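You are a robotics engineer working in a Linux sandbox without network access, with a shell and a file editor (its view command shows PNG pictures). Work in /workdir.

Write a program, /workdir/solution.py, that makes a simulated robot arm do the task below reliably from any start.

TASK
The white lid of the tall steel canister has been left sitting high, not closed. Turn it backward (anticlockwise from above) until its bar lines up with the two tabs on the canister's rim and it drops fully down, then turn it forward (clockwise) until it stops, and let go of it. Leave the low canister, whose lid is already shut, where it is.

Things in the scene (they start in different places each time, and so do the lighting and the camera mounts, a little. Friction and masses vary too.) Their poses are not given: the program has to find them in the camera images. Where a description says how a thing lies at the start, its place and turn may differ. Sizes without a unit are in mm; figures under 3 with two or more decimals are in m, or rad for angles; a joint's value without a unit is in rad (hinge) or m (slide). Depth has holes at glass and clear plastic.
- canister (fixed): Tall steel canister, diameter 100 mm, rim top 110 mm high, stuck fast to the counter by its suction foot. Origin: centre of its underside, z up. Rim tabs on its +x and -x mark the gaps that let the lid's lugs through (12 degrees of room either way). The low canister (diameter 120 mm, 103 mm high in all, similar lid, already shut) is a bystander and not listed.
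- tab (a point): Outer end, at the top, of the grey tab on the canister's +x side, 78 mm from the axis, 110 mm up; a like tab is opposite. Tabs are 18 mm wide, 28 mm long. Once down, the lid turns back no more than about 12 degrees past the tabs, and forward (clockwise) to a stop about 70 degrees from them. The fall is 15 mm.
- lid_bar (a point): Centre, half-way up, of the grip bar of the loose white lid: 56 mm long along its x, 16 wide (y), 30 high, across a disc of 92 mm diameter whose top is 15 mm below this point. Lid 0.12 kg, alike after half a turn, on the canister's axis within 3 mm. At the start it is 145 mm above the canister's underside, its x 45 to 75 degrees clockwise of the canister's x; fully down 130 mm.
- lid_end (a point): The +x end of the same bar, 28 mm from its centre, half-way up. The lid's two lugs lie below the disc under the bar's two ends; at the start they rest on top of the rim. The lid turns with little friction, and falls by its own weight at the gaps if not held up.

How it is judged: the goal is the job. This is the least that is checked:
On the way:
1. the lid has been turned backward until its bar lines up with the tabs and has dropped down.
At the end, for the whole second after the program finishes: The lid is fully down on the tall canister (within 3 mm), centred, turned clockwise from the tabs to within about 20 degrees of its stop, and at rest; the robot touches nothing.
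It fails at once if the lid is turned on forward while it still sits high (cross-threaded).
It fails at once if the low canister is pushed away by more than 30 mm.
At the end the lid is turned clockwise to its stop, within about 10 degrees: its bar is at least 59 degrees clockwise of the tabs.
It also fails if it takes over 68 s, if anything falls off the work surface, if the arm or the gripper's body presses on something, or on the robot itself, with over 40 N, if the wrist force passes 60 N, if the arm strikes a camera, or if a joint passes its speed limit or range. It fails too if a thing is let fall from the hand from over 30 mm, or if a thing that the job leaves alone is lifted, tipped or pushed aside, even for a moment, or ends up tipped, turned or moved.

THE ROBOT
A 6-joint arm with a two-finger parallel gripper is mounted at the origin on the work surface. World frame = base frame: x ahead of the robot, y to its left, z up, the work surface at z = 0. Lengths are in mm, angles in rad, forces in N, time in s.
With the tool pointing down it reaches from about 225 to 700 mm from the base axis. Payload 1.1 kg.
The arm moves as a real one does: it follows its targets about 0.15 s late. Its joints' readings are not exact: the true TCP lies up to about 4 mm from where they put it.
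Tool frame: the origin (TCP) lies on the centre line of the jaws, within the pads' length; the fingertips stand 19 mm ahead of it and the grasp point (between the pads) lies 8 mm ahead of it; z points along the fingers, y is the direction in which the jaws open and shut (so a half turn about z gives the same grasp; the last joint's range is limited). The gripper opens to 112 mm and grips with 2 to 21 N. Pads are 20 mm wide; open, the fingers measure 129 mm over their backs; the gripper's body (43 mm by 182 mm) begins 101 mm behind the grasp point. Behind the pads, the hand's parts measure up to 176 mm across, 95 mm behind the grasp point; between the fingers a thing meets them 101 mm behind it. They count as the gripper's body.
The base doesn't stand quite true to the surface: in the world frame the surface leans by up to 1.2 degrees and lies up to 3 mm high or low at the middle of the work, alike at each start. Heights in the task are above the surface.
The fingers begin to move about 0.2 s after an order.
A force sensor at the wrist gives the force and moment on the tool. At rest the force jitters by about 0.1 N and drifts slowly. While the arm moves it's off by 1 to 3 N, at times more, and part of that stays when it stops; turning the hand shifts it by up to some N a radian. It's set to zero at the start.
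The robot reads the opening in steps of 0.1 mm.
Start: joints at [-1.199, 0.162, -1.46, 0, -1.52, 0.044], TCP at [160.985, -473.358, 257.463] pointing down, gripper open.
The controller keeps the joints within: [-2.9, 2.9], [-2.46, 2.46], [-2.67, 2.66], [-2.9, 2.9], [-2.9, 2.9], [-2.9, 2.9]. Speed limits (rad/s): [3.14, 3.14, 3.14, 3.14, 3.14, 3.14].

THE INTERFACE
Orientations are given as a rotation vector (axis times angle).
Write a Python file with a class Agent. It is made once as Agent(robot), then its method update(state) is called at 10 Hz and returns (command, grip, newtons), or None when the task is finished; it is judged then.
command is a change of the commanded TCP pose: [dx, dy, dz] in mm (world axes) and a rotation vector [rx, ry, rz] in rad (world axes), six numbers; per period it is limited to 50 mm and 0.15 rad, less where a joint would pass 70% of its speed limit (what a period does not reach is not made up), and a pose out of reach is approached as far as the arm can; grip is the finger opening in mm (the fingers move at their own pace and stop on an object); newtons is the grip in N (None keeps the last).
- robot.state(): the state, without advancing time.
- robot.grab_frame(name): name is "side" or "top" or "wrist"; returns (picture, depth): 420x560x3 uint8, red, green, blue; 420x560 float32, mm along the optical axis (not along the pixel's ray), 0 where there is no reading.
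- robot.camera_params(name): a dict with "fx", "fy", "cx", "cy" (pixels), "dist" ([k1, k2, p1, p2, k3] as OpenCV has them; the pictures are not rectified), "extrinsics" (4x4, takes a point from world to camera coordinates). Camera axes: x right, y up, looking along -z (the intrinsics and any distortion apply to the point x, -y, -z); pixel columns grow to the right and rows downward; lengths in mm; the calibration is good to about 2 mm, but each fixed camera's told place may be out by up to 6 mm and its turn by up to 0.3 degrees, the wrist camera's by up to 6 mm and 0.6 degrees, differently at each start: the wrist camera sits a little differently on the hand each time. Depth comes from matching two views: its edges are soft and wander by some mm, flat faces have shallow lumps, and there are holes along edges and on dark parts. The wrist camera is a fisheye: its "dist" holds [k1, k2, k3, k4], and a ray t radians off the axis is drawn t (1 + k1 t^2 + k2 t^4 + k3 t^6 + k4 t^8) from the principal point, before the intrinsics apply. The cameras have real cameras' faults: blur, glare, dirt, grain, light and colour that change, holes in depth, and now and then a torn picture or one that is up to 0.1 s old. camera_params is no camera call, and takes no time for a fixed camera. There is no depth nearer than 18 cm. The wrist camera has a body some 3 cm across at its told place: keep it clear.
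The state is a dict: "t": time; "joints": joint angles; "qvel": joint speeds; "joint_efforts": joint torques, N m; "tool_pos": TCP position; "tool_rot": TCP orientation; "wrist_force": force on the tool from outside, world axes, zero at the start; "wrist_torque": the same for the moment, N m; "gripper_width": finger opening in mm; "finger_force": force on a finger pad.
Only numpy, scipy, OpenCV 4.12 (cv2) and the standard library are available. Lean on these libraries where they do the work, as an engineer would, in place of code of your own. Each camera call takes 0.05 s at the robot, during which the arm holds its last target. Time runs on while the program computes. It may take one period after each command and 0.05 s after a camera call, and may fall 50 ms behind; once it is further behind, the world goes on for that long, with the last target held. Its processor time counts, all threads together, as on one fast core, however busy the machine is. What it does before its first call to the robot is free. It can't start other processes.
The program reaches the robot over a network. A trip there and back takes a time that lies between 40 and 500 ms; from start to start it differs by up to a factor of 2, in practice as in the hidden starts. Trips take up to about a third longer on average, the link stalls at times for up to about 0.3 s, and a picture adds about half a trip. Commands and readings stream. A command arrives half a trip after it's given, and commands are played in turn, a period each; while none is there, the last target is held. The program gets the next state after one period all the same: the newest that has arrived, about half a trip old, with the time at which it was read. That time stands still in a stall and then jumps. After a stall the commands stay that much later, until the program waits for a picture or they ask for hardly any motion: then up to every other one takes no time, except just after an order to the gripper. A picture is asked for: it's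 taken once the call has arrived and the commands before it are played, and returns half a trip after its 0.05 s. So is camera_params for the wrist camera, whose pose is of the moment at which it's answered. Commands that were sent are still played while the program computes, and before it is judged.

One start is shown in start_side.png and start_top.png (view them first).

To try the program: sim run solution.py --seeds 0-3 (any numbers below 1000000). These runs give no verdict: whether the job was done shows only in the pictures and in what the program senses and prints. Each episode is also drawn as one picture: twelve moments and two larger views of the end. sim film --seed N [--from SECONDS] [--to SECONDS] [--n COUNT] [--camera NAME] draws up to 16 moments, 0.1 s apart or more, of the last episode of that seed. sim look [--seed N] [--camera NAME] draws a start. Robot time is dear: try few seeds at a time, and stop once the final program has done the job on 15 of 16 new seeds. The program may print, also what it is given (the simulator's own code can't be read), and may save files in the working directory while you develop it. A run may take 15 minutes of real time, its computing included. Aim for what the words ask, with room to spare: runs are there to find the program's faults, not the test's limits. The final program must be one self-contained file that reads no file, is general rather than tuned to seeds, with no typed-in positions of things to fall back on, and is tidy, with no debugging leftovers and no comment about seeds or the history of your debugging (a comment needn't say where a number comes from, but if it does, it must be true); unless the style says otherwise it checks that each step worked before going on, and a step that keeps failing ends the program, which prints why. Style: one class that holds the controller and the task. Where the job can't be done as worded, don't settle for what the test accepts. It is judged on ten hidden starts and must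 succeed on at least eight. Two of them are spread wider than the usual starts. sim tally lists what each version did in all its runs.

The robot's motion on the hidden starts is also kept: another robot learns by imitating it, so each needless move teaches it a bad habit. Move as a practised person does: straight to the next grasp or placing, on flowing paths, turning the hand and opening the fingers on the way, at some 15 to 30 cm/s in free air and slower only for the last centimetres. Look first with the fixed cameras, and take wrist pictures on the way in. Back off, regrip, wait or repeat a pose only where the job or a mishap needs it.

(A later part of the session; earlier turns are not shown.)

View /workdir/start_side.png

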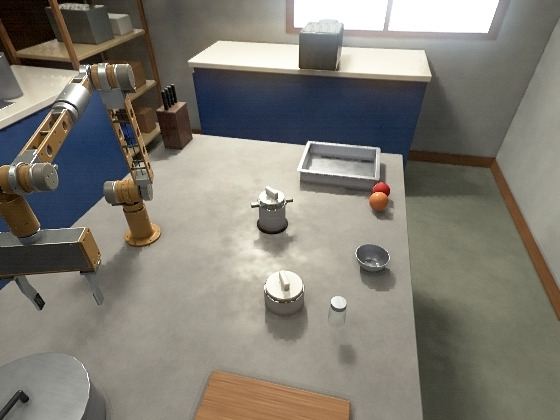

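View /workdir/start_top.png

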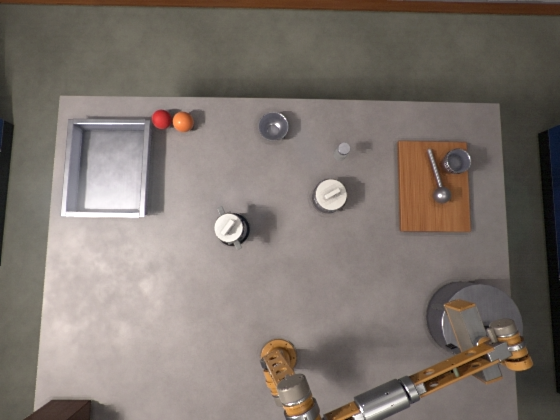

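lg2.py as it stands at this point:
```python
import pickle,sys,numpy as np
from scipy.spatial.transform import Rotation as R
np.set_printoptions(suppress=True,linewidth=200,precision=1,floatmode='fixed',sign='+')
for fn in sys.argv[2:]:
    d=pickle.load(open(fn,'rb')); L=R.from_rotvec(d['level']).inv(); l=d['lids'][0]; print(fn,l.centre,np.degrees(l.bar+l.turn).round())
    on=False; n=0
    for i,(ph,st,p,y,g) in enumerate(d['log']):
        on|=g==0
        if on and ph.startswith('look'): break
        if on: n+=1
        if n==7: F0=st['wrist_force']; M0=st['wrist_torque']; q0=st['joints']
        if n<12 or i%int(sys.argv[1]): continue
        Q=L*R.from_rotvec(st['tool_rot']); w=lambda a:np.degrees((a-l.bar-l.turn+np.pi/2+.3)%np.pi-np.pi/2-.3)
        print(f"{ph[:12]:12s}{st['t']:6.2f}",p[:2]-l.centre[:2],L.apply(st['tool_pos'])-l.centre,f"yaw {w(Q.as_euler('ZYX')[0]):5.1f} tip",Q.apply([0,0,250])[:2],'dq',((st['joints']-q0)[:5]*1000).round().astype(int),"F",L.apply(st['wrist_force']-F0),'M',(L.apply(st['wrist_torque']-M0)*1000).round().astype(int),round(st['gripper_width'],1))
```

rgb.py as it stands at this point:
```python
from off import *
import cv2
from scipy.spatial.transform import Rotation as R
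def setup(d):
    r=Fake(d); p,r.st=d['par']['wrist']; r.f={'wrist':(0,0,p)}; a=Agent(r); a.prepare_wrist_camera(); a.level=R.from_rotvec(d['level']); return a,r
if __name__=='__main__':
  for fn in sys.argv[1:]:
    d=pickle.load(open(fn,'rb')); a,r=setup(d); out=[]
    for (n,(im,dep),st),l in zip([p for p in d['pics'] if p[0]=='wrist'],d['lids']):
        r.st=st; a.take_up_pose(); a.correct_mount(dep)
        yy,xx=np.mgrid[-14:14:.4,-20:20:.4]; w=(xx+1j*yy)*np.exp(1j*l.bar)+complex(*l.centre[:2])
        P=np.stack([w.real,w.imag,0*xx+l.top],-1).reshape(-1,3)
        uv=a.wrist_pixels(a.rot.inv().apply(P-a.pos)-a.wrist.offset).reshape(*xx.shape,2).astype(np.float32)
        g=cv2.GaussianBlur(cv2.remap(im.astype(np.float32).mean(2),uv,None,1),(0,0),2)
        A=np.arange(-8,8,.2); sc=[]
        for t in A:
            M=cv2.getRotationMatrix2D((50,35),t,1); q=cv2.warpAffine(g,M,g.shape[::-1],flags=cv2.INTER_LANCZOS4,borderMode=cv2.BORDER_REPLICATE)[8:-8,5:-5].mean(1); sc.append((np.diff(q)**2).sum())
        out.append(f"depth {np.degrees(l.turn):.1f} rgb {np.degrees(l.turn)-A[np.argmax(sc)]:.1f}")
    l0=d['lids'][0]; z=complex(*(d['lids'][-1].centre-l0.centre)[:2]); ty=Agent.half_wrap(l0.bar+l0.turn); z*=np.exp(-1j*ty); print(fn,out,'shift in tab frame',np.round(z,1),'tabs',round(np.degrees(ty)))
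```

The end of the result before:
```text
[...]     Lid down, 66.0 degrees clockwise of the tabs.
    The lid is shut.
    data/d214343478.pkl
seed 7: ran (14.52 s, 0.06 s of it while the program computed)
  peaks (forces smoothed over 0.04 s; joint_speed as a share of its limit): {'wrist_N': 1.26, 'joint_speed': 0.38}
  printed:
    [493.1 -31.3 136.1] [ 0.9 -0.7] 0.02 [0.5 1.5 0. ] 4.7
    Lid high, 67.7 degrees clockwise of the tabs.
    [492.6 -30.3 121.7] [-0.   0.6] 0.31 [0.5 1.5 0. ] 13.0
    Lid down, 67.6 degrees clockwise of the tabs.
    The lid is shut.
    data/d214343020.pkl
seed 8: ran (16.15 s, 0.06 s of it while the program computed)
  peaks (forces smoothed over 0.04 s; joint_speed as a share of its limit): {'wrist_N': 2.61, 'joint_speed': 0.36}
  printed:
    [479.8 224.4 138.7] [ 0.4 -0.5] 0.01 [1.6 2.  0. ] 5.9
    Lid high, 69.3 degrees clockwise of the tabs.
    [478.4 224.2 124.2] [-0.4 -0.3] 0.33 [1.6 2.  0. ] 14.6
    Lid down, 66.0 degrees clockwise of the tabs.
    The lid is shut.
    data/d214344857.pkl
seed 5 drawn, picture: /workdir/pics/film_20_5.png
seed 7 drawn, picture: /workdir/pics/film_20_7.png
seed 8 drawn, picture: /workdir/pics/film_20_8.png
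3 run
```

```bash
cd /workdir; python3 lg2.py 2 data/d214344857.pkl data/d214343478.pkl; python3 rgb.py data/d21434*.pkl; sim film --seed 8 --from 6 --to 15 --n 16 --camera wrist
```

```text
data/d214344857.pkl [+479.8 +224.4 +138.7] 23.0
close_lid/mo  7.98 [-0.0 +0.0] [ +0.4  +0.3 +29.3] yaw -69.2 tip [+0.3 +0.2] dq [ +0  +3 -10  +0 +16] F [+0.9 +0.5 +0.8] M [+11 -28  +8] 16.0
close_lid/mo  8.18 [-0.1 +0.1] [ +0.4  +0.3 +29.3] yaw -69.2 tip [+0.3 +0.2] dq [ +0  +3 -10  +0 +16] F [+0.7 +0.5 +1.3] M [+17 -16  +3] 16.0
close_lid/mo  8.39 [-0.2 +0.2] [ +0.4  +0.3 +29.3] yaw -69.2 tip [+0.4 +0.2] dq [ +0  +3 -10  +0 +16] F [+0.9 +0.4 +1.5] M [+13  +7  +1] 16.0
close_lid/mo  8.60 [-0.2 +0.3] [ +0.3  +0.2 +29.3] yaw -68.2 tip [+0.3 +0.2] dq [ +0  +3 -10  +0 +15] F [+0.8 +0.4 +2.3] M [+27 -23 -24] 16.0
close_lid/mo  8.80 [-0.3 +0.4] [ +0.0  +0.1 +29.2] yaw -62.0 tip [+0.0 +0.0] dq [ +0  +3 -10  +0 +14] F [+1.5 +1.0 +1.8] M [ +1  +7 -37] 16.0
close_lid/mo  8.98 [-0.4 +0.5] [ -0.5  -0.1 +29.2] yaw -51.7 tip [-0.4 -0.2] dq [ +0  +3 -10  +0 +12] F [+3.3 +0.6 +1.6] M [-12  -9 -36] 16.0
close_lid/mo  9.13 [-0.4 +0.5] [ -1.0  -0.2 +29.2] yaw -42.4 tip [-0.8 -0.4] dq [ +1  +3 -10  +0 +11] F [+3.9 -0.4 +1.8] M [-66 -39 -52] 16.0
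lower/move    9.38 [-0.4 +0.5] [ -1.5  -1.0 +29.3] yaw -27.4 tip [-1.4 -0.7] dq [ +0  +3 -10  +0  +8] F [+5.2 +1.3 +2.8] M [-83 -63 -49] 16.0
lower/move    9.59 [-0.4 +0.5] [ -1.4  -0.9 +29.3] yaw -15.6 tip [-1.3 -0.7] dq [ +0  +3 -10  +0  +8] F [+5.7 +2.2 +2.4] M [-100  -71  -78] 16.0
lower/move    9.79 [-0.4 +0.5] [ -1.7  -0.0 +28.6] yaw  -4.8 tip [-1.3 -0.5] dq [ +1  +3 -11  +0 +10] F [+6.6 +2.8 +0.1] M [+15  -6 -18] 16.0
lower/move    9.97 [-0.4 +0.5] [ -1.2  +0.2 +28.6] yaw  -0.6 tip [-0.9 -0.3] dq [ +1  +3 -11  +0 +12] F [+6.5 +3.0 -0.6] M [+11  +1 -24] 16.0
wait_until/h 10.19 [-0.4 +0.5] [ -1.0  +0.4 +28.6] yaw   0.1 tip [-0.6 -0.2] dq [ +1  +3 -11  +0 +13] F [+6.4 +3.1 -0.5] M [ +1  -6 -34] 16.0
wait_until/h 10.38 [-0.4 +0.5] [ -0.4  +0.7 +26.3] yaw   0.1 tip [+0.0 +0.1] dq [ +2  +4 -15  +0 +21] F [+6.6 +3.4 -0.3] M [+15 -19 -19] 16.0
wait_until/h 10.57 [-0.4 +0.5] [ -0.5  +0.6 +19.7] yaw   0.1 tip [-0.1 -0.0] dq [ +2  +9 -25  +0 +35] F [+6.4 +3.0 -0.3] M [-18  -8 -30] 16.0
close_lid/mo 10.75 [-0.4 +0.5] [ -0.6  +0.6 +16.0] yaw   0.1 tip [-0.1 -0.0] dq [ +2 +11 -31  +0 +43] F [+6.8 +3.2 -0.5] M [ +3  -9 -31] 16.0
close_lid/mo 10.99 [-0.4 +0.5] [ -0.4  +0.6 +15.2] yaw   0.0 tip [-0.0 +0.0] dq [ +2 +12 -32  +0 +45] F [+6.9 +3.1 -0.3] M [ -1  -5 -37] 16.0
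close_lid/mo 11.02 [-0.4 +0.5] [ -0.4  +0.6 +15.3] yaw   0.0 tip [-0.0 +0.0] dq [ +2 +12 -32  +0 +45] F [+6.8 +3.3 -0.3] M [ +1 -17 -37] 16.0
close_lid/mo 11.28 [-0.4 +0.5] [ -0.4  +0.6 +15.2] yaw   0.0 tip [-0.0 -0.0] dq [ +2 +12 -32  +0 +45] F [+6.8 +3.2 -0.3] M [ -6 -22 -34] 16.0
close_lid/mo 11.59 [-0.4 +0.5] [ -0.4  +0.6 +15.2] yaw  -0.5 tip [-0.0 -0.0] dq [ +2 +12 -32  +0 +45] F [+6.8 +3.2 -0.3] M [+15 -10 -27] 16.0
close_lid/mo 11.79 [-0.4 +0.5] [ -0.4  +0.5 +15.2] yaw  -5.2 tip [-0.0 -0.1] dq [ +2 +12 -32  +0 +45] F [+6.4 +2.3 +0.1] M [ +3  -5 -29] 16.0
close_lid/mo 11.99 [-0.4 +0.5] [ -0.4  +0.5 +15.1] yaw -15.9 tip [-0.0 -0.1] dq [ +2 +12 -32  +0 +45] F [+6.1 +2.4 -0.4] M [ -2  -4 -47] 16.0
close_lid/mo 12.20 [-0.4 +0.5] [ -0.4  +0.6 +15.1] yaw -29.1 tip [-0.0 -0.1] dq [ +2 +12 -32  +0 +45] F [+4.2 +1.2 -0.2] M [ +7  -9 -41] 16.0
let_go/hold  12.40 [-0.4 +0.5] [ -0.4  +0.5 +15.2] yaw -42.2 tip [-0.0 -0.1] dq [ +2 +12 -32  +0 +45] F [+4.0 -0.1 -0.4] M [ +1  +5 -22] 16.0
let_go/move  12.53 [-0.4 +0.5] [ -0.4  +0.6 +15.2] yaw -50.9 tip [-0.0 -0.1] dq [ +2 +12 -32  +0 +45] F [+2.7 +0.7 -0.8] M [ +3  -2 -21] 16.0
let_go/move  12.79 [-0.4 +0.5] [ -0.3  +0.6 +15.1] yaw -65.5 tip [+0.1 +0.0] dq [ +2 +12 -32  +0 +46] F [+1.5 +0.4 -0.1] M [+45 -58 -14] 16.0
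let_go/move  13.00 [-0.4 +0.5] [ +0.0  +1.1 +15.2] yaw -69.8 tip [+0.5 +0.2] dq [ +3 +12 -32  +0 +47] F [+1.5 +0.8 -0.7] M [+154 -108 +303] 16.4
let_go/move  13.13 [-0.4 +0.5] [ -0.0  +1.2 +15.2] yaw -70.6 tip [+0.4 +0.2] dq [ +3 +12 -32  +0 +47] F [+1.4 +1.2 -0.7] M [+208 -159 +331] 16.7
let_go/move  13.40 [-0.4 +0.5] [ -1.1  +0.4 +15.3] yaw -71.2 tip [-0.5 -0.3] dq [ +2 +12 -32  +0 +42] F [+0.7 +0.3 +0.4] M [ -2 -14  -3] 43.1
data/d214343478.pkl [+554.5 -233.9 +133.2] -17.0
close_lid/mo  6.70 [+0.0 +0.0] [ +0.2  -0.2 +29.2] yaw -62.3 tip [+0.2 -0.0] dq [ +0  +4 -15  +0 +21] F [-0.2 +0.5 -0.0] M [+19  -3  +1] 16.0
close_lid/mo  6.87 [+0.0 +0.1] [ +0.2  -0.2 +29.2] yaw -62.3 tip [+0.2 -0.0] dq [ +0  +4 -15  +0 +21] F [-0.3 +0.4 +0.1] M [+12 +20 +22] 16.0
close_lid/mo  7.12 [+0.1 +0.3] [ +0.2  -0.2 +29.2] yaw -62.3 tip [+0.2 -0.0] dq [ +0  +4 -15  +0 +21] F [-0.3 +0.4 +0.3] M [+14 +13 +17] 16.0
close_lid/mo  7.23 [+0.1 +0.5] [ +0.2  -0.2 +29.2] yaw -62.3 tip [+0.2 -0.0] dq [ +0  +4 -15  +0 +21] F [-0.3 +0.4 +0.5] M [+39  +6 +15] 16.0
close_lid/mo  7.49 [+0.1 +0.6] [ +0.1  -0.1 +29.2] yaw -60.3 tip [+0.1 +0.0] dq [ +0  +4 -15  +0 +20] F [+0.2 +0.6 +0.9] M [ +5 +19  -8] 16.0
close_lid/mo  7.65 [+0.2 +0.8] [ -0.0  -0.1 +29.2] yaw -54.5 tip [+0.0 +0.0] dq [ +0  +4 -15  +0 +20] F [-0.7 +0.3 +0.9] M [ +6 +61  +0] 16.0
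close_lid/mo  7.83 [+0.2 +0.8] [ -0.1  -0.1 +29.2] yaw -44.6 tip [-0.0 +0.1] dq [ +0  +4 -15  +0 +20] F [-1.3 -0.0 +0.5] M [ -22 +108  +21] 16.0
lower/move    8.08 [+0.2 +0.8] [ -0.3  -0.1 +29.2] yaw -28.7 tip [-0.2 +0.1] dq [ +0  +4 -15  +0 +19] F [-1.5 -0.7 +0.8] M [ -54 +124  +53] 16.0
lower/move    8.26 [+0.2 +0.8] [ +0.0  -0.0 +29.1] yaw -17.8 tip [+0.0 +0.1] dq [ +0  +4 -15  +0 +20] F [-1.5 +0.3 +0.4] M [  -6 +110  +86] 16.0
lower/move    8.51 [+0.2 +0.8] [ +0.0  -0.1 +28.4] yaw  -4.4 tip [+0.0 +0.1] dq [ +0  +5 -16  +0 +22] F [-2.7 -1.2 -1.2] M [-101 +149 +112] 16.0
lower/move    8.70 [+0.2 +0.8] [ -0.7  +0.2 +28.4] yaw  -0.6 tip [-0.6 +0.3] dq [ +0  +5 -16  +0 +19] F [-2.1 -1.7 -1.2] M [-115 +161 +112] 16.0
wait_until/h  8.87 [+0.2 +0.8] [ -0.6  +0.4 +28.4] yaw  -0.0 tip [-0.6 +0.3] dq [ +0  +5 -16  +0 +19] F [-2.5 -1.7 -1.0] M [-124 +157 +127] 16.0
wait_until/h  9.11 [+0.2 +0.8] [ +0.1  +0.7 +25.5] yaw   0.0 tip [+0.1 +0.1] dq [ +1  +6 -21  +0 +28] F [-2.8 -1.1 -0.7] M [-106 +145 +112] 16.0
wait_until/h  9.28 [+0.2 +0.8] [ +0.0  +0.9 +19.5] yaw   0.0 tip [-0.1 +0.1] dq [ +2  +9 -31  +0 +40] F [-2.8 -1.6 -1.0] M [-108 +175 +127] 16.0
close_lid/mo  9.49 [+0.2 +0.8] [ +0.0  +0.9 +15.5] yaw   0.0 tip [-0.1 +0.0] dq [ +2 +11 -37  +0 +48] F [-2.6 -1.7 -0.9] M [-119 +162 +108] 16.0
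close_lid/mo  9.70 [+0.2 +0.8] [ +0.2  +0.8 +15.2] yaw   0.0 tip [-0.0 -0.0] dq [ +2 +11 -37  +0 +50] F [-2.6 -1.6 -1.1] M [-126 +171 +126] 16.0
close_lid/mo  9.88 [+0.2 +0.8] [ +0.2  +0.8 +15.2] yaw   0.0 tip [-0.0 -0.0] dq [ +2 +11 -37  +0 +50] F [-2.6 -1.5 -1.0] M [-102 +161 +100] 16.0
close_lid/mo 10.05 [+0.2 +0.8] [ +0.1  +0.8 +15.1] yaw   0.0 tip [-0.0 -0.0] dq [ +2 +11 -37  +0 +50] F [-2.6 -1.6 -1.0] M [-137 +162 +129] 16.0
close_lid/mo 10.19 [+0.2 +0.8] [ +0.1  +0.8 +15.1] yaw  -0.0 tip [-0.0 -0.0] dq [ +2 +11 -37  +0 +50] F [-2.5 -1.6 -1.1] M [-124 +166 +136] 16.0
close_lid/mo 10.50 [+0.2 +0.8] [ +0.1  +0.8 +15.1] yaw  -6.0 tip [-0.1 -0.0] dq [ +2 +11 -37  +0 +50] F [-2.6 -0.7 -0.9] M [ -88 +148 +116] 16.0
close_lid/mo 10.67 [+0.2 +0.8] [ +0.1  +0.8 +15.0] yaw -14.6 tip [-0.1 -0.0] dq [ +2 +11 -37  +0 +50] F [-2.2 -0.3 -1.3] M [ -55 +125  +78] 16.0
close_lid/mo 10.88 [+0.2 +0.8] [ +0.1  +0.8 +15.1] yaw -27.1 tip [-0.1 -0.0] dq [ +2 +11 -37  +0 +50] F [-2.0 -0.7 -1.2] M [ -45 +109  +62] 16.0
let_go/hold  11.12 [+0.2 +0.8] [ +0.1  +0.8 +15.0] yaw -42.7 tip [-0.1 -0.0] dq [ +2 +11 -37  +0 +50] F [-0.6 +0.1 -0.8] M [-22 +92 +49] 16.0
let_go/hold  11.26 [+0.2 +0.8] [ +0.1  +0.8 +15.0] yaw -52.1 tip [-0.1 -0.0] dq [ +2 +11 -37  +0 +50] F [-1.2 +0.9 -1.3] M [ +2 +43 +10] 16.0
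let_go/move  11.49 [+0.2 +0.8] [ +0.1  +0.8 +15.1] yaw -65.3 tip [-0.1 -0.0] dq [ +2 +11 -37  +0 +50] F [-0.4 +0.9 -1.0] M [+11 +13  -3] 16.0
let_go/move  11.69 [+0.2 +0.8] [ +0.5  +0.6 +15.1] yaw -69.7 tip [+0.3 -0.2] dq [ +2 +11 -37  +0 +51] F [-0.2 +0.1 -0.4] M [ -12  -15 +380] 16.4
let_go/move  11.92 [+0.2 +0.8] [ +0.5  +0.6 +15.3] yaw -71.6 tip [+0.3 -0.2] dq [ +2 +11 -37  +0 +51] F [+0.2 +0.2 +0.2] M [ +2 -22 -69] 19.6
let_go/move  12.07 [+0.2 +0.8] [ +0.2  +0.7 +15.2] yaw -71.1 tip [+0.0 -0.1] dq [ +2 +11 -37  +0 +50] F [+0.2 +0.5 -0.1] M [ +6 -17 +20] 37.7
let_go/move  12.29 [+0.2 +0.8] [ -1.1  +1.3 +16.2] yaw -71.0 tip [-1.3 +0.5] dq [ +2 +11 -35  +0 +42] F [+0.0 +0.6 -0.5] M [ -3 -12  +6] 48.0
data/d214343020.pkl ['depth 67.7 rgb 67.7', 'depth 67.6 rgb 67.2'] shift in tab frame (-0.8+0.7j) tabs -22
data/d214343478.pkl ['depth 62.3 rgb 61.7', 'depth 66.0 rgb 66.2'] shift in tab frame (0.4+0.4j) tabs -17
data/d214344857.pkl ['depth 69.3 rgb 70.1', 'depth 66.0 rgb 66.8'] shift in tab frame (-1.4+0.4j) tabs 23
picture: /workdir/pics/part_0_8.png
```

View /workdir/pics/part_0_8.png

```bash
cd /workdir; cat solution.py; awk 'length>110' solution.py
```

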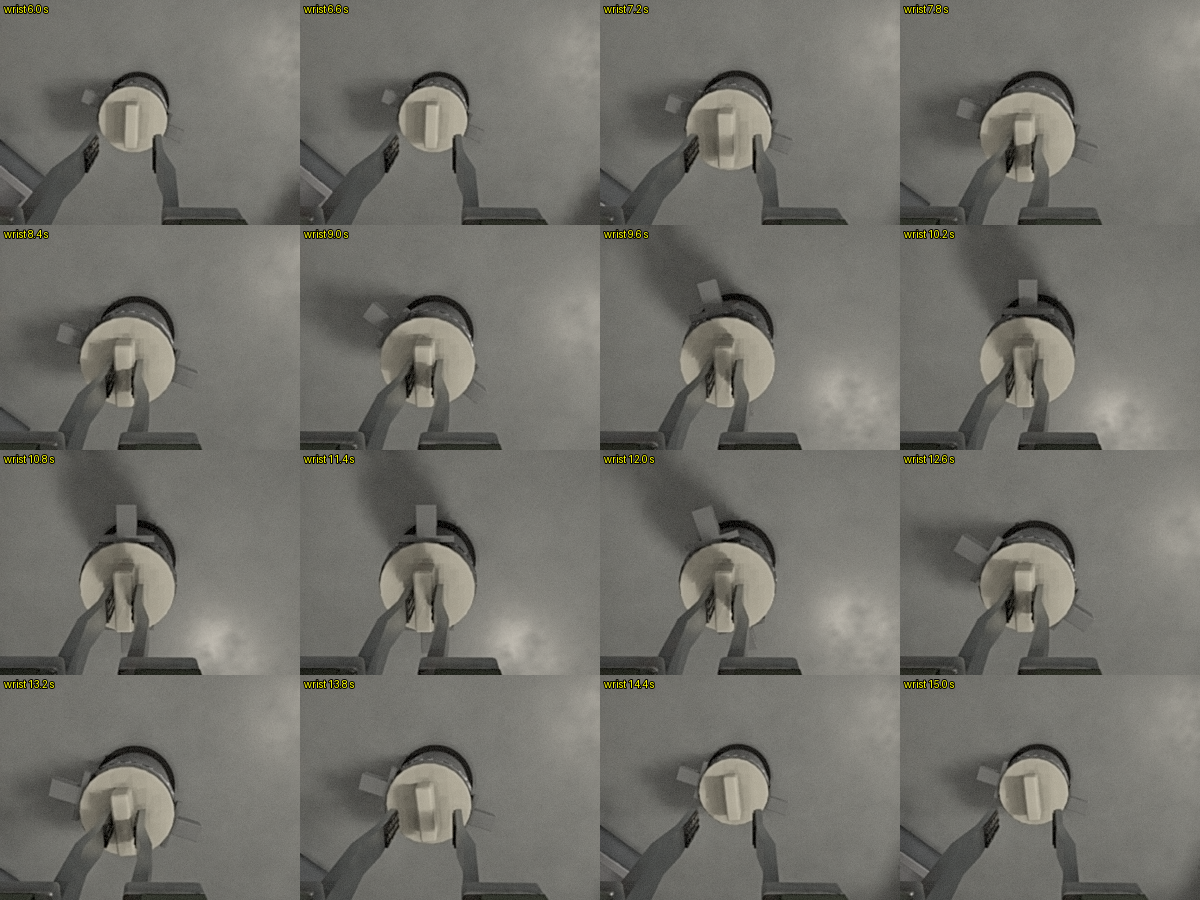

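```text
"""Close the tall canister's lid: turn it back to the tabs, lower it, turn it forward to its stop.

A fixed camera finds the lid and the wrist camera measures it from just above. Both work on
depth alone, which holds up in glare and in the dark. Everything is planned in the level frame:
the world frame turned so that its z is square to the work surface. Units are mm, rad, N and s.
"""
from types import SimpleNamespace

import cv2
import numpy as np
from scipy.optimize import least_squares
from scipy.spatial.transform import Rotation
from scipy.special import expit

PERIOD = 0.1
PICTURE_SHAPE = (420, 560)

# The canister and its lid.
DISC_RADIUS = 46.0
DISC_HEIGHT = 130.0             # top of the disc above the surface while the lid sits high
BAR_HALF = (28.0, 8.0)
BAR_HEIGHT = 30.0
TAB_HALF = (78.0, 9.0)          # the two tabs as one strip across the canister
TAB_CLEAR = 60.0                # beyond this radius there is nothing but the tabs
DISC_OVER_TABS = 20.0           # while the lid sits high
FALL = 15.0
END_ANGLE = np.radians(71)      # the hand's forward turn from the tabs: a little past the stop
SHUT_ANGLE = np.radians(63)     # the least turn from the tabs that is taken for shut

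# The hand.
FINGERTIP = 19.0
FINGER_SECTIONS = ((19.0, 8.0, 7.5), (-15.0, 10.0, 9.0))    # tool z, half width, thickness
WRIST_LIMIT = 2.8
OPENING = 48.0
GRIP_FORCE = 10.0
GRASP_HEIGHT = FINGERTIP + 10.0     # TCP above the disc
LOOK_HEIGHT = 105.0                 # TCP above the disc
CARRY = 0.9                         # the lid is held this far off what it rests on
BLOCKED_FORCE = 9.0
STOP_TORQUE = 0.16                  # N m

TRAVEL_SPEED = 280.0
APPROACH_SPEED = 150.0
TURN_SPEED = np.radians(65)
TRIES = 3


class Agent:
    def __init__(self, robot):
        self.robot = robot
        self.state = None
        self.level = Rotation.identity()    # level frame to world
        self.pos = None                     # commanded TCP pose in the level frame
        self.rot = None
        self.yaw = None                     # of the commanded pose, not wrapped
        self.grip = OPENING
        self.free_torque = 0.0              # about the vertical, as the bar is taken
        self.peak_torque = 0.0              # and the most since then
        self.wrist = None                   # the wrist camera's lens, rays and place on the hand
        self.steps = self.task()

    def update(self, state):
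        self.state = state
        self.peak_torque = max(self.peak_torque, self.upward("wrist_torque"))
        try:
            return next(self.steps, None)
        except RuntimeError as error:
            print(f"Gave up: {error}.")
            return None

    # ---------------------------------------------------------------- the task

    def task(self):
        lid = self.find_lid()
        self.prepare_wrist_camera()
        self.take_up_pose()
        yield from self.move(lid.centre + [0, 0, LOOK_HEIGHT], self.grasp_yaw(lid), TRAVEL_SPEED, ramp=0.8)
        lid = yield from self.look(lid)
        for attempt in range(TRIES):
            trouble = yield from self.close_lid(lid, END_ANGLE + attempt * np.radians(3))
            yield from self.let_go()
            lid = yield from self.look(lid)
            stop_felt = self.peak_torque - self.free_torque > STOP_TORQUE
            if lid.down and lid.turn >= SHUT_ANGLE and stop_felt:
                print("The lid is shut.")
                return
            trouble = trouble or ("the lid is not down at its stop" if stop_felt else "the stop was not felt")
            print(f"Not shut yet: {trouble}.")
        raise RuntimeError(f"after {TRIES} tries, {trouble}")

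    def close_lid(self, lid, end_angle):
        """Take the bar and do what is left of the job. Returns what went wrong, or None.

        The lid is carried just clear of rim and seat, and is not kept waiting at the stop:
        either would load the arm sideways, and it would shove the lid as the fingers open.
        """
        yaw = self.grasp_yaw(lid)
        tabs_yaw = yaw + lid.turn
        if not (yield from self.grasp(lid, yaw)):
            return "the fingers did not close on the bar"
        self.free_torque = self.peak_torque = self.upward("wrist_torque")
        goal = np.append(lid.axis, self.tool_pose()[0][2] + CARRY)
        if not lid.down:
            yield from self.move(goal, max(tabs_yaw, yaw))
            goal = goal - [0, 0, FALL]
            if not (yield from self.lower(goal)):
                return "the lid did not drop at the tabs"
        yield from self.move(goal, tabs_yaw - end_angle)
        return None

    def grasp_yaw(self, lid):
        """The nearest hand yaw along the bar that leaves the last joint room for both turns."""
        swing = np.arctan2(lid.centre[1], lid.centre[0]) - np.arctan2(self.pos[1], self.pos[0])
        joint_now = self.state["joints"][5]

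        def cost(yaw):
            at_tabs = joint_now + swing - (yaw + lid.turn - self.yaw)
            excess = max(-at_tabs, at_tabs + END_ANGLE) - WRIST_LIMIT
            return max(excess, 0.0), abs(yaw - self.yaw)

        nearest = self.yaw + self.half_wrap(lid.bar - self.yaw)
        return min((nearest - np.pi, nearest, nearest + np.pi), key=cost)

    def grasp(self, lid, yaw):
        """Come down astride the bar and close on it. True if the bar is held."""
        goal = lid.centre + [0, 0, GRASP_HEIGHT]
        for order in self.move(goal, yaw, ramp=0.55, lead=2):
            yield order
            if self.pos[2] < goal[2] + 6:           # the fingers start late
                self.grip = 0.0
        yield from self.wait_until(lambda: self.state["finger_force"] > GRIP_FORCE / 2
                                   and self.state["gripper_width"] < 2 * BAR_HALF[1] + 3, 2.5)
        return abs(self.state["gripper_width"] - 2 * BAR_HALF[1]) < 3

    def lower(self, goal):
        """Let the lid down through the gaps. True if it went down without being forced."""
        unloaded = self.upward("wrist_force")
        yield from self.move(goal, self.yaw, ramp=0.4)

        def blocked():
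            return self.upward("wrist_force") - unloaded > BLOCKED_FORCE

        def dropped():
            return self.tool_pose()[0][2] < goal[2] + 2.5

        yield from self.wait_until(lambda: dropped() or blocked(), 1.5)
        return dropped() and not blocked()

    def let_go(self):
        """Open the fingers and rise to where the wrist camera sees the whole lid."""
        self.grip = OPENING
        yield from self.hold(3)
        yield from self.move(self.pos + [0, 0, LOOK_HEIGHT - GRASP_HEIGHT], self.yaw)
        if not (yield from self.wait_until(lambda: self.state["gripper_width"] > OPENING - 3, 2.0)):
            raise RuntimeError("the fingers did not open")

    # ---------------------------------------------------------------- motion

    def command(self, pos, yaw, tilt=(0, 0, 0)):
        """One period's order that takes the commanded pose to pos, pointing down at yaw."""
        rot = Rotation.from_rotvec(tilt) * self.pointing_down(yaw)
        shift = self.level.apply(pos - self.pos)
        turn = self.level.apply((rot * self.rot.inv()).as_rotvec())
        self.pos, self.rot, self.yaw = pos, rot, yaw
        return np.concatenate([shift, turn]), self.grip, GRIP_FORCE

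    def move(self, goal, yaw, speed=APPROACH_SPEED, ramp=0.5, lead=1):
        """Go smoothly to goal, pointing down at yaw. With lead > 1, xy and yaw run ahead of z."""
        start, start_yaw = self.pos, self.yaw
        tilt = (self.rot * self.pointing_down(start_yaw).inv()).as_rotvec()
        cruise = max(np.linalg.norm(goal - start) / speed, abs(yaw - start_yaw) / TURN_SPEED, ramp)
        times = np.arange(PERIOD / 2, cruise + ramp, PERIOD)
        pace = np.sin(np.pi / 2 * np.minimum(np.minimum(times, times[::-1]) / ramp, 1)) ** 2
        for part in np.cumsum(pace) / pace.sum():
            early = 1 - (1 - part) ** lead
            yield self.command(start + (goal - start) * [early, early, part],
                               start_yaw + (yaw - start_yaw) * early, tilt * (1 - early))

    def hold(self, periods):
        for _ in range(periods):
            yield np.zeros(6), self.grip, GRIP_FORCE

    def wait_until(self, condition, seconds):
        """Hold still until the condition is met or the time is up. True if it was met."""
        deadline = self.state["t"] + seconds
        while not condition() and self.state["t"] < deadline:
            yield from self.hold(1)
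        return condition()

    def take_up_pose(self):
        """Count further commands from where the resting arm is."""
        self.state = self.robot.state()
        self.pos, self.rot = self.tool_pose()
        self.yaw = self.rot.as_euler("ZYX")[0]

    def tool_pose(self):
        to_level = self.level.inv()
        return (to_level.apply(self.state["tool_pos"]),
                to_level * Rotation.from_rotvec(self.state["tool_rot"]))

    def upward(self, reading):
        return self.level.inv().apply(self.state[reading])[2]

    @staticmethod
    def pointing_down(yaw):
        return Rotation.from_euler("ZYX", [yaw, 0, np.pi])

    @staticmethod
    def half_wrap(angle):
        """The same direction of a two-ended thing, within a quarter turn of zero."""
        return (angle + np.pi / 2) % np.pi - np.pi / 2

    # ---------------------------------------------------------------- the fixed cameras

    def find_lid(self):
        """Set the level frame and find the high lid, to some mm and some degrees."""
        for name in ("top", "side") * TRIES:
            depth = self.robot.grab_frame(name)[1]
            camera = self.robot.camera_params(name)
            place = np.linalg.inv(camera["extrinsics"])
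            rays = self.pixel_rays(camera, depth.shape, cv2.undistortPoints)
            points = (rays * depth[..., None])[depth > 0] @ place[:3, :3].T + place[:3, 3]
            surface = self.set_level(points)
            points = self.level.inv().apply(points)
            centre = self.find_disc(points, surface + DISC_HEIGHT)
            lid = None if centre is None else self.rough_lid(points, centre)
            if lid is not None:
                return lid
        raise RuntimeError("the fixed cameras do not show the tall canister's lid")

    def set_level(self, points):
        """Fit the work surface, set the level frame square to it and return its height there."""
        near = (points[:, 0] > 100) & (np.hypot(*points[:, :2].T) < 750) & (abs(points[:, 2]) < 40)
        x, y, z = points[near][::7].T
        terms = np.column_stack([x, y, np.ones_like(x)])
        inside = np.ones(len(z), bool)
        for tolerance in (15, 8, 6, 6):
            plane = np.linalg.lstsq(terms[inside], z[inside], rcond=None)[0]
            inside = abs(terms @ plane - z) < tolerance
        self.level = Rotation.from_rotvec([plane[1], -plane[0], 0])
        return plane[2]

    @staticmethod
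    def find_disc(points, height):
        """Centre of the lid-sized round patch that stands alone at that height, or None."""
        cell = 5.0
        edges = np.arange(-800, 801, cell)
        high = points[(points[:, 2] > height - 12) & (points[:, 2] < height + BAR_HEIGHT + 10)]
        filled = np.histogram2d(high[:, 0], high[:, 1], bins=edges)[0] > 0
        radius = cell * np.hypot(*np.mgrid[-18:19, -18:19])
        disc, ring = radius < DISC_RADIUS - 2, (radius > DISC_RADIUS + 10) & (radius < 90)
        score = cv2.filter2D(filled.astype(np.float32), -1, disc / disc.sum() - 2 * ring / ring.sum())
        row, column = np.unravel_index(score.argmax(), score.shape)
        if score[row, column] < 0.45:
            return None
        return np.array([edges[row] + cell / 2, edges[column] + cell / 2, height])

    # ---------------------------------------------------------------- the wrist camera

    def prepare_wrist_camera(self):
        camera = self.robot.camera_params("wrist")
        state = self.robot.state()
        tool = np.eye(4)
        tool[:3, :3] = Rotation.from_rotvec(state["tool_rot"]).as_matrix()
        tool[:3, 3] = state["tool_pos"]
        mount = np.linalg.inv(camera["extrinsics"] @ tool)
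        rays = self.pixel_rays(camera, PICTURE_SHAPE, cv2.fisheye.undistortPoints)
        self.wrist = SimpleNamespace(camera=camera, axes=mount[:3, :3], eye=mount[:3, 3],
                                     rays=rays @ mount[:3, :3].T, offset=np.zeros(3))

    def look(self, expected):
        """Let the arm settle and measure the lid below the hand."""
        for _ in range(TRIES + 1):
            yield from self.hold(2)
            depth = self.robot.grab_frame("wrist")[1]
            self.take_up_pose()
            if np.abs(self.state["qvel"]).max() > 0.05:
                continue
            self.correct_mount(depth)
            eye = self.pos + self.rot.apply(self.wrist.eye + self.wrist.offset)
            seen = (depth > 0) & (depth < 400)
            points = eye + self.rot.apply(self.wrist.rays[seen] * depth[seen][:, None])
            lid = self.fine_lid(points, eye, expected.centre)
            if lid is not None:
                print(f"Lid {'down' if lid.down else 'high'}, "
                      f"{np.degrees(lid.turn):.1f} degrees clockwise of the tabs.")
                return lid
        raise RuntimeError("the wrist camera does not show the lid and the tabs")

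    def correct_mount(self, depth):
        """Find how far the camera sits from its told place, from where it sees the fingertips.

        The fingers are too near for depth, so they show as holes of a known outline.
        """
        half, search = 26, 20
        reach = half + search
        holes = cv2.morphologyEx((depth < 200).astype(np.float32), cv2.MORPH_OPEN,
                                 cv2.getStructuringElement(cv2.MORPH_ELLIPSE, (9, 9)))
        inner = self.state["gripper_width"] / 2
        match = 0
        for side in (-1, 1):
            corners = self.wrist_pixels(np.array([[x, side * y, z] for z, width, thickness in FINGER_SECTIONS
                                                  for x in (-width, width) for y in (inner, inner + thickness)]))
            column, row = np.round(corners[:4].mean(axis=0)).astype(int)
            outline = np.round(16 * (corners - [column - half, row - half])).astype(np.int32)
            template = np.zeros((2 * half + 1, 2 * half + 1), np.float32)
            cv2.fillConvexPoly(template, cv2.convexHull(outline), 1, shift=4)
            window = holes[row - reach:row + reach + 1, column - reach:column + reach + 1]
            match = match + cv2.matchTemplate(window, template, cv2.TM_CCOEFF_NORMED) / 2
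        _, quality, _, (right, down) = cv2.minMaxLoc(match)
        if quality < 0.65 or max(abs(right - search), abs(down - search)) == search:
            print("The fingertips are not clear in this picture: the camera's place is left as it was.")
            return
        column, row = np.round(self.wrist_pixels(np.array([[0, 0, FINGERTIP]]))[0]).astype(int)
        told = self.wrist.rays[row, column]
        found = self.wrist.rays[row + down - search, column + right - search]
        self.wrist.offset = (told / told[2] - found / found[2]) * (FINGERTIP - self.wrist.eye[2])

    def wrist_pixels(self, points):
        """Where points of the tool frame are drawn, by the camera's told place."""
        x, y, z = ((points - self.wrist.eye) @ self.wrist.axes).T
        return cv2.fisheye.distortPoints(np.column_stack([-x / z, y / z])[:, None],
                                         *self.lens(self.wrist.camera))[:, 0]

    # ---------------------------------------------------------------- measuring in depth

    @staticmethod
    def lens(camera):
        matrix = [[camera["fx"], 0, camera["cx"]], [0, camera["fy"], camera["cy"]], [0, 0, 1]]
        return np.array(matrix), np.asarray(camera["dist"], float)

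    def pixel_rays(self, camera, shape, undistort):
        """Each pixel's ray in camera axes, scaled to unit depth."""
        rows, columns = np.indices(shape, float)
        flat = undistort(np.stack([columns, rows], -1).reshape(-1, 1, 2), *self.lens(camera))
        x, y = flat[:, 0].T
        return np.stack([x, -y, -np.ones_like(x)], -1).reshape(*shape, 3)

    def rough_lid(self, points, guess):
        """The lid near the guessed centre of its disc's top, from the spread of points, or None.

        The result has that centre, the heights of the bar's top and of the rim, the bar's
        direction, and the bar's turn clockwise from the tabs.
        """
        spots, z = (points[:, :2] - guess[:2]) @ [1, 1j], points[:, 2]
        heights = z[(abs(spots) < DISC_RADIUS) & (abs(z - guess[2]) < 35)]
        if len(heights) < 100:
            return None
        disc = np.median(heights[abs(heights - np.median(heights)) < 8])
        on_bar = (abs(spots) < DISC_RADIUS + 10) & (abs(z - disc - BAR_HEIGHT) < BAR_HEIGHT / 2)
        if on_bar.sum() < 15:
            return None
        middle = spots[on_bar].mean()
        spots = spots - middle
        on_tabs = (abs(spots) > TAB_CLEAR) & (abs(spots) < TAB_HALF[0] + 4) & (z < disc + 3) & (z > disc - 45)
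        if on_tabs.sum() < 8:
            return None
        bar, tabs = (np.angle(np.sum(spots[part] ** 2)) / 2 for part in (on_bar, on_tabs))
        return SimpleNamespace(centre=np.array([guess[0] + middle.real, guess[1] + middle.imag, disc]),
                               top=np.median(z[on_bar]), rim=np.median(z[on_tabs]),
                               bar=bar, turn=self.turn_between(tabs, bar))

    def fine_lid(self, points, eye, guess):
        """As rough_lid, from fitted outlines. Adds the canister's axis and whether the lid is down."""
        points = points[np.hypot(*(points[:, :2] - guess[:2]).T) < 130]
        lid = self.rough_lid(points, guess)
        if lid is None:
            return None
        bar = self.fit_strip(points, eye, lid.top, lid.centre[:2], lid.bar, BAR_HALF, 0)
        tabs = self.fit_strip(points, eye, lid.rim, lid.centre[:2], lid.bar + lid.turn, TAB_HALF, TAB_CLEAR)
        if bar is None or tabs is None or np.linalg.norm(bar[:2] - tabs[:2]) > 7:
            return None
        lid.centre[:2], lid.bar, lid.turn = bar[:2], bar[2], self.turn_between(tabs[2], bar[2])
        lid.axis = tabs[:2]
        lid.down = lid.centre[2] - lid.rim < DISC_OVER_TABS - FALL + 3
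        return lid

    def turn_between(self, tabs, bar):
        """The bar's turn clockwise from the tabs, from -45 to 135 degrees."""
        return self.half_wrap(tabs - bar - np.pi / 4) + np.pi / 4

    @staticmethod
    def fit_strip(points, eye, height, centre, yaw, half_size, clear):
        """Fit a rectangle of known size to a level face, leaving out a middle of radius clear.

        Each ray either ends on the face or passes its plane, and the rectangle has to part the
        two kinds. Holes and hidden parts give no ray, so they pull the fit nowhere.
        Returns [x, y, yaw], or None if the face is not that rectangle.
        """
        band = 3.5
        points = points[points[:, 2] < height + band]
        crossing = eye[:2] + (points - eye)[:, :2] * ((height - eye[2]) / (points[:, 2:] - eye[2]))
        spots = (crossing - centre) @ [1, 1j]

        def outside(spots, x, y, angle):
            local = (spots - complex(x, y)) * np.exp(-1j * angle)
            return np.maximum(abs(local.real) - half_size[0], abs(local.imag) - half_size[1])

        used = (abs(spots) >= clear) & (outside(spots, 0, 0, yaw) < 9)
        spots, on_face = spots[used], points[used, 2] > height - band
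        if on_face.sum() < 150:
            return None

        def misfit(trial):
            x, y, angle, growth = trial
            return np.append(expit(growth - outside(spots, x, y, angle)) - on_face, [x / 3, y / 3, growth])

        fit = least_squares(misfit, [0, 0, yaw, 0], x_scale=[1, 1, 0.02, 1], ftol=1e-3, max_nfev=15)
        if np.sum(abs(fit.fun[:-3]) > 0.5) > 0.25 * on_face.sum() or abs(fit.x[3]) > 3:
            return None
        return fit.x[:3] + [*centre, 0]
                                                  for x in (-width, width) for y in (inner, inner + thickness)]))
```

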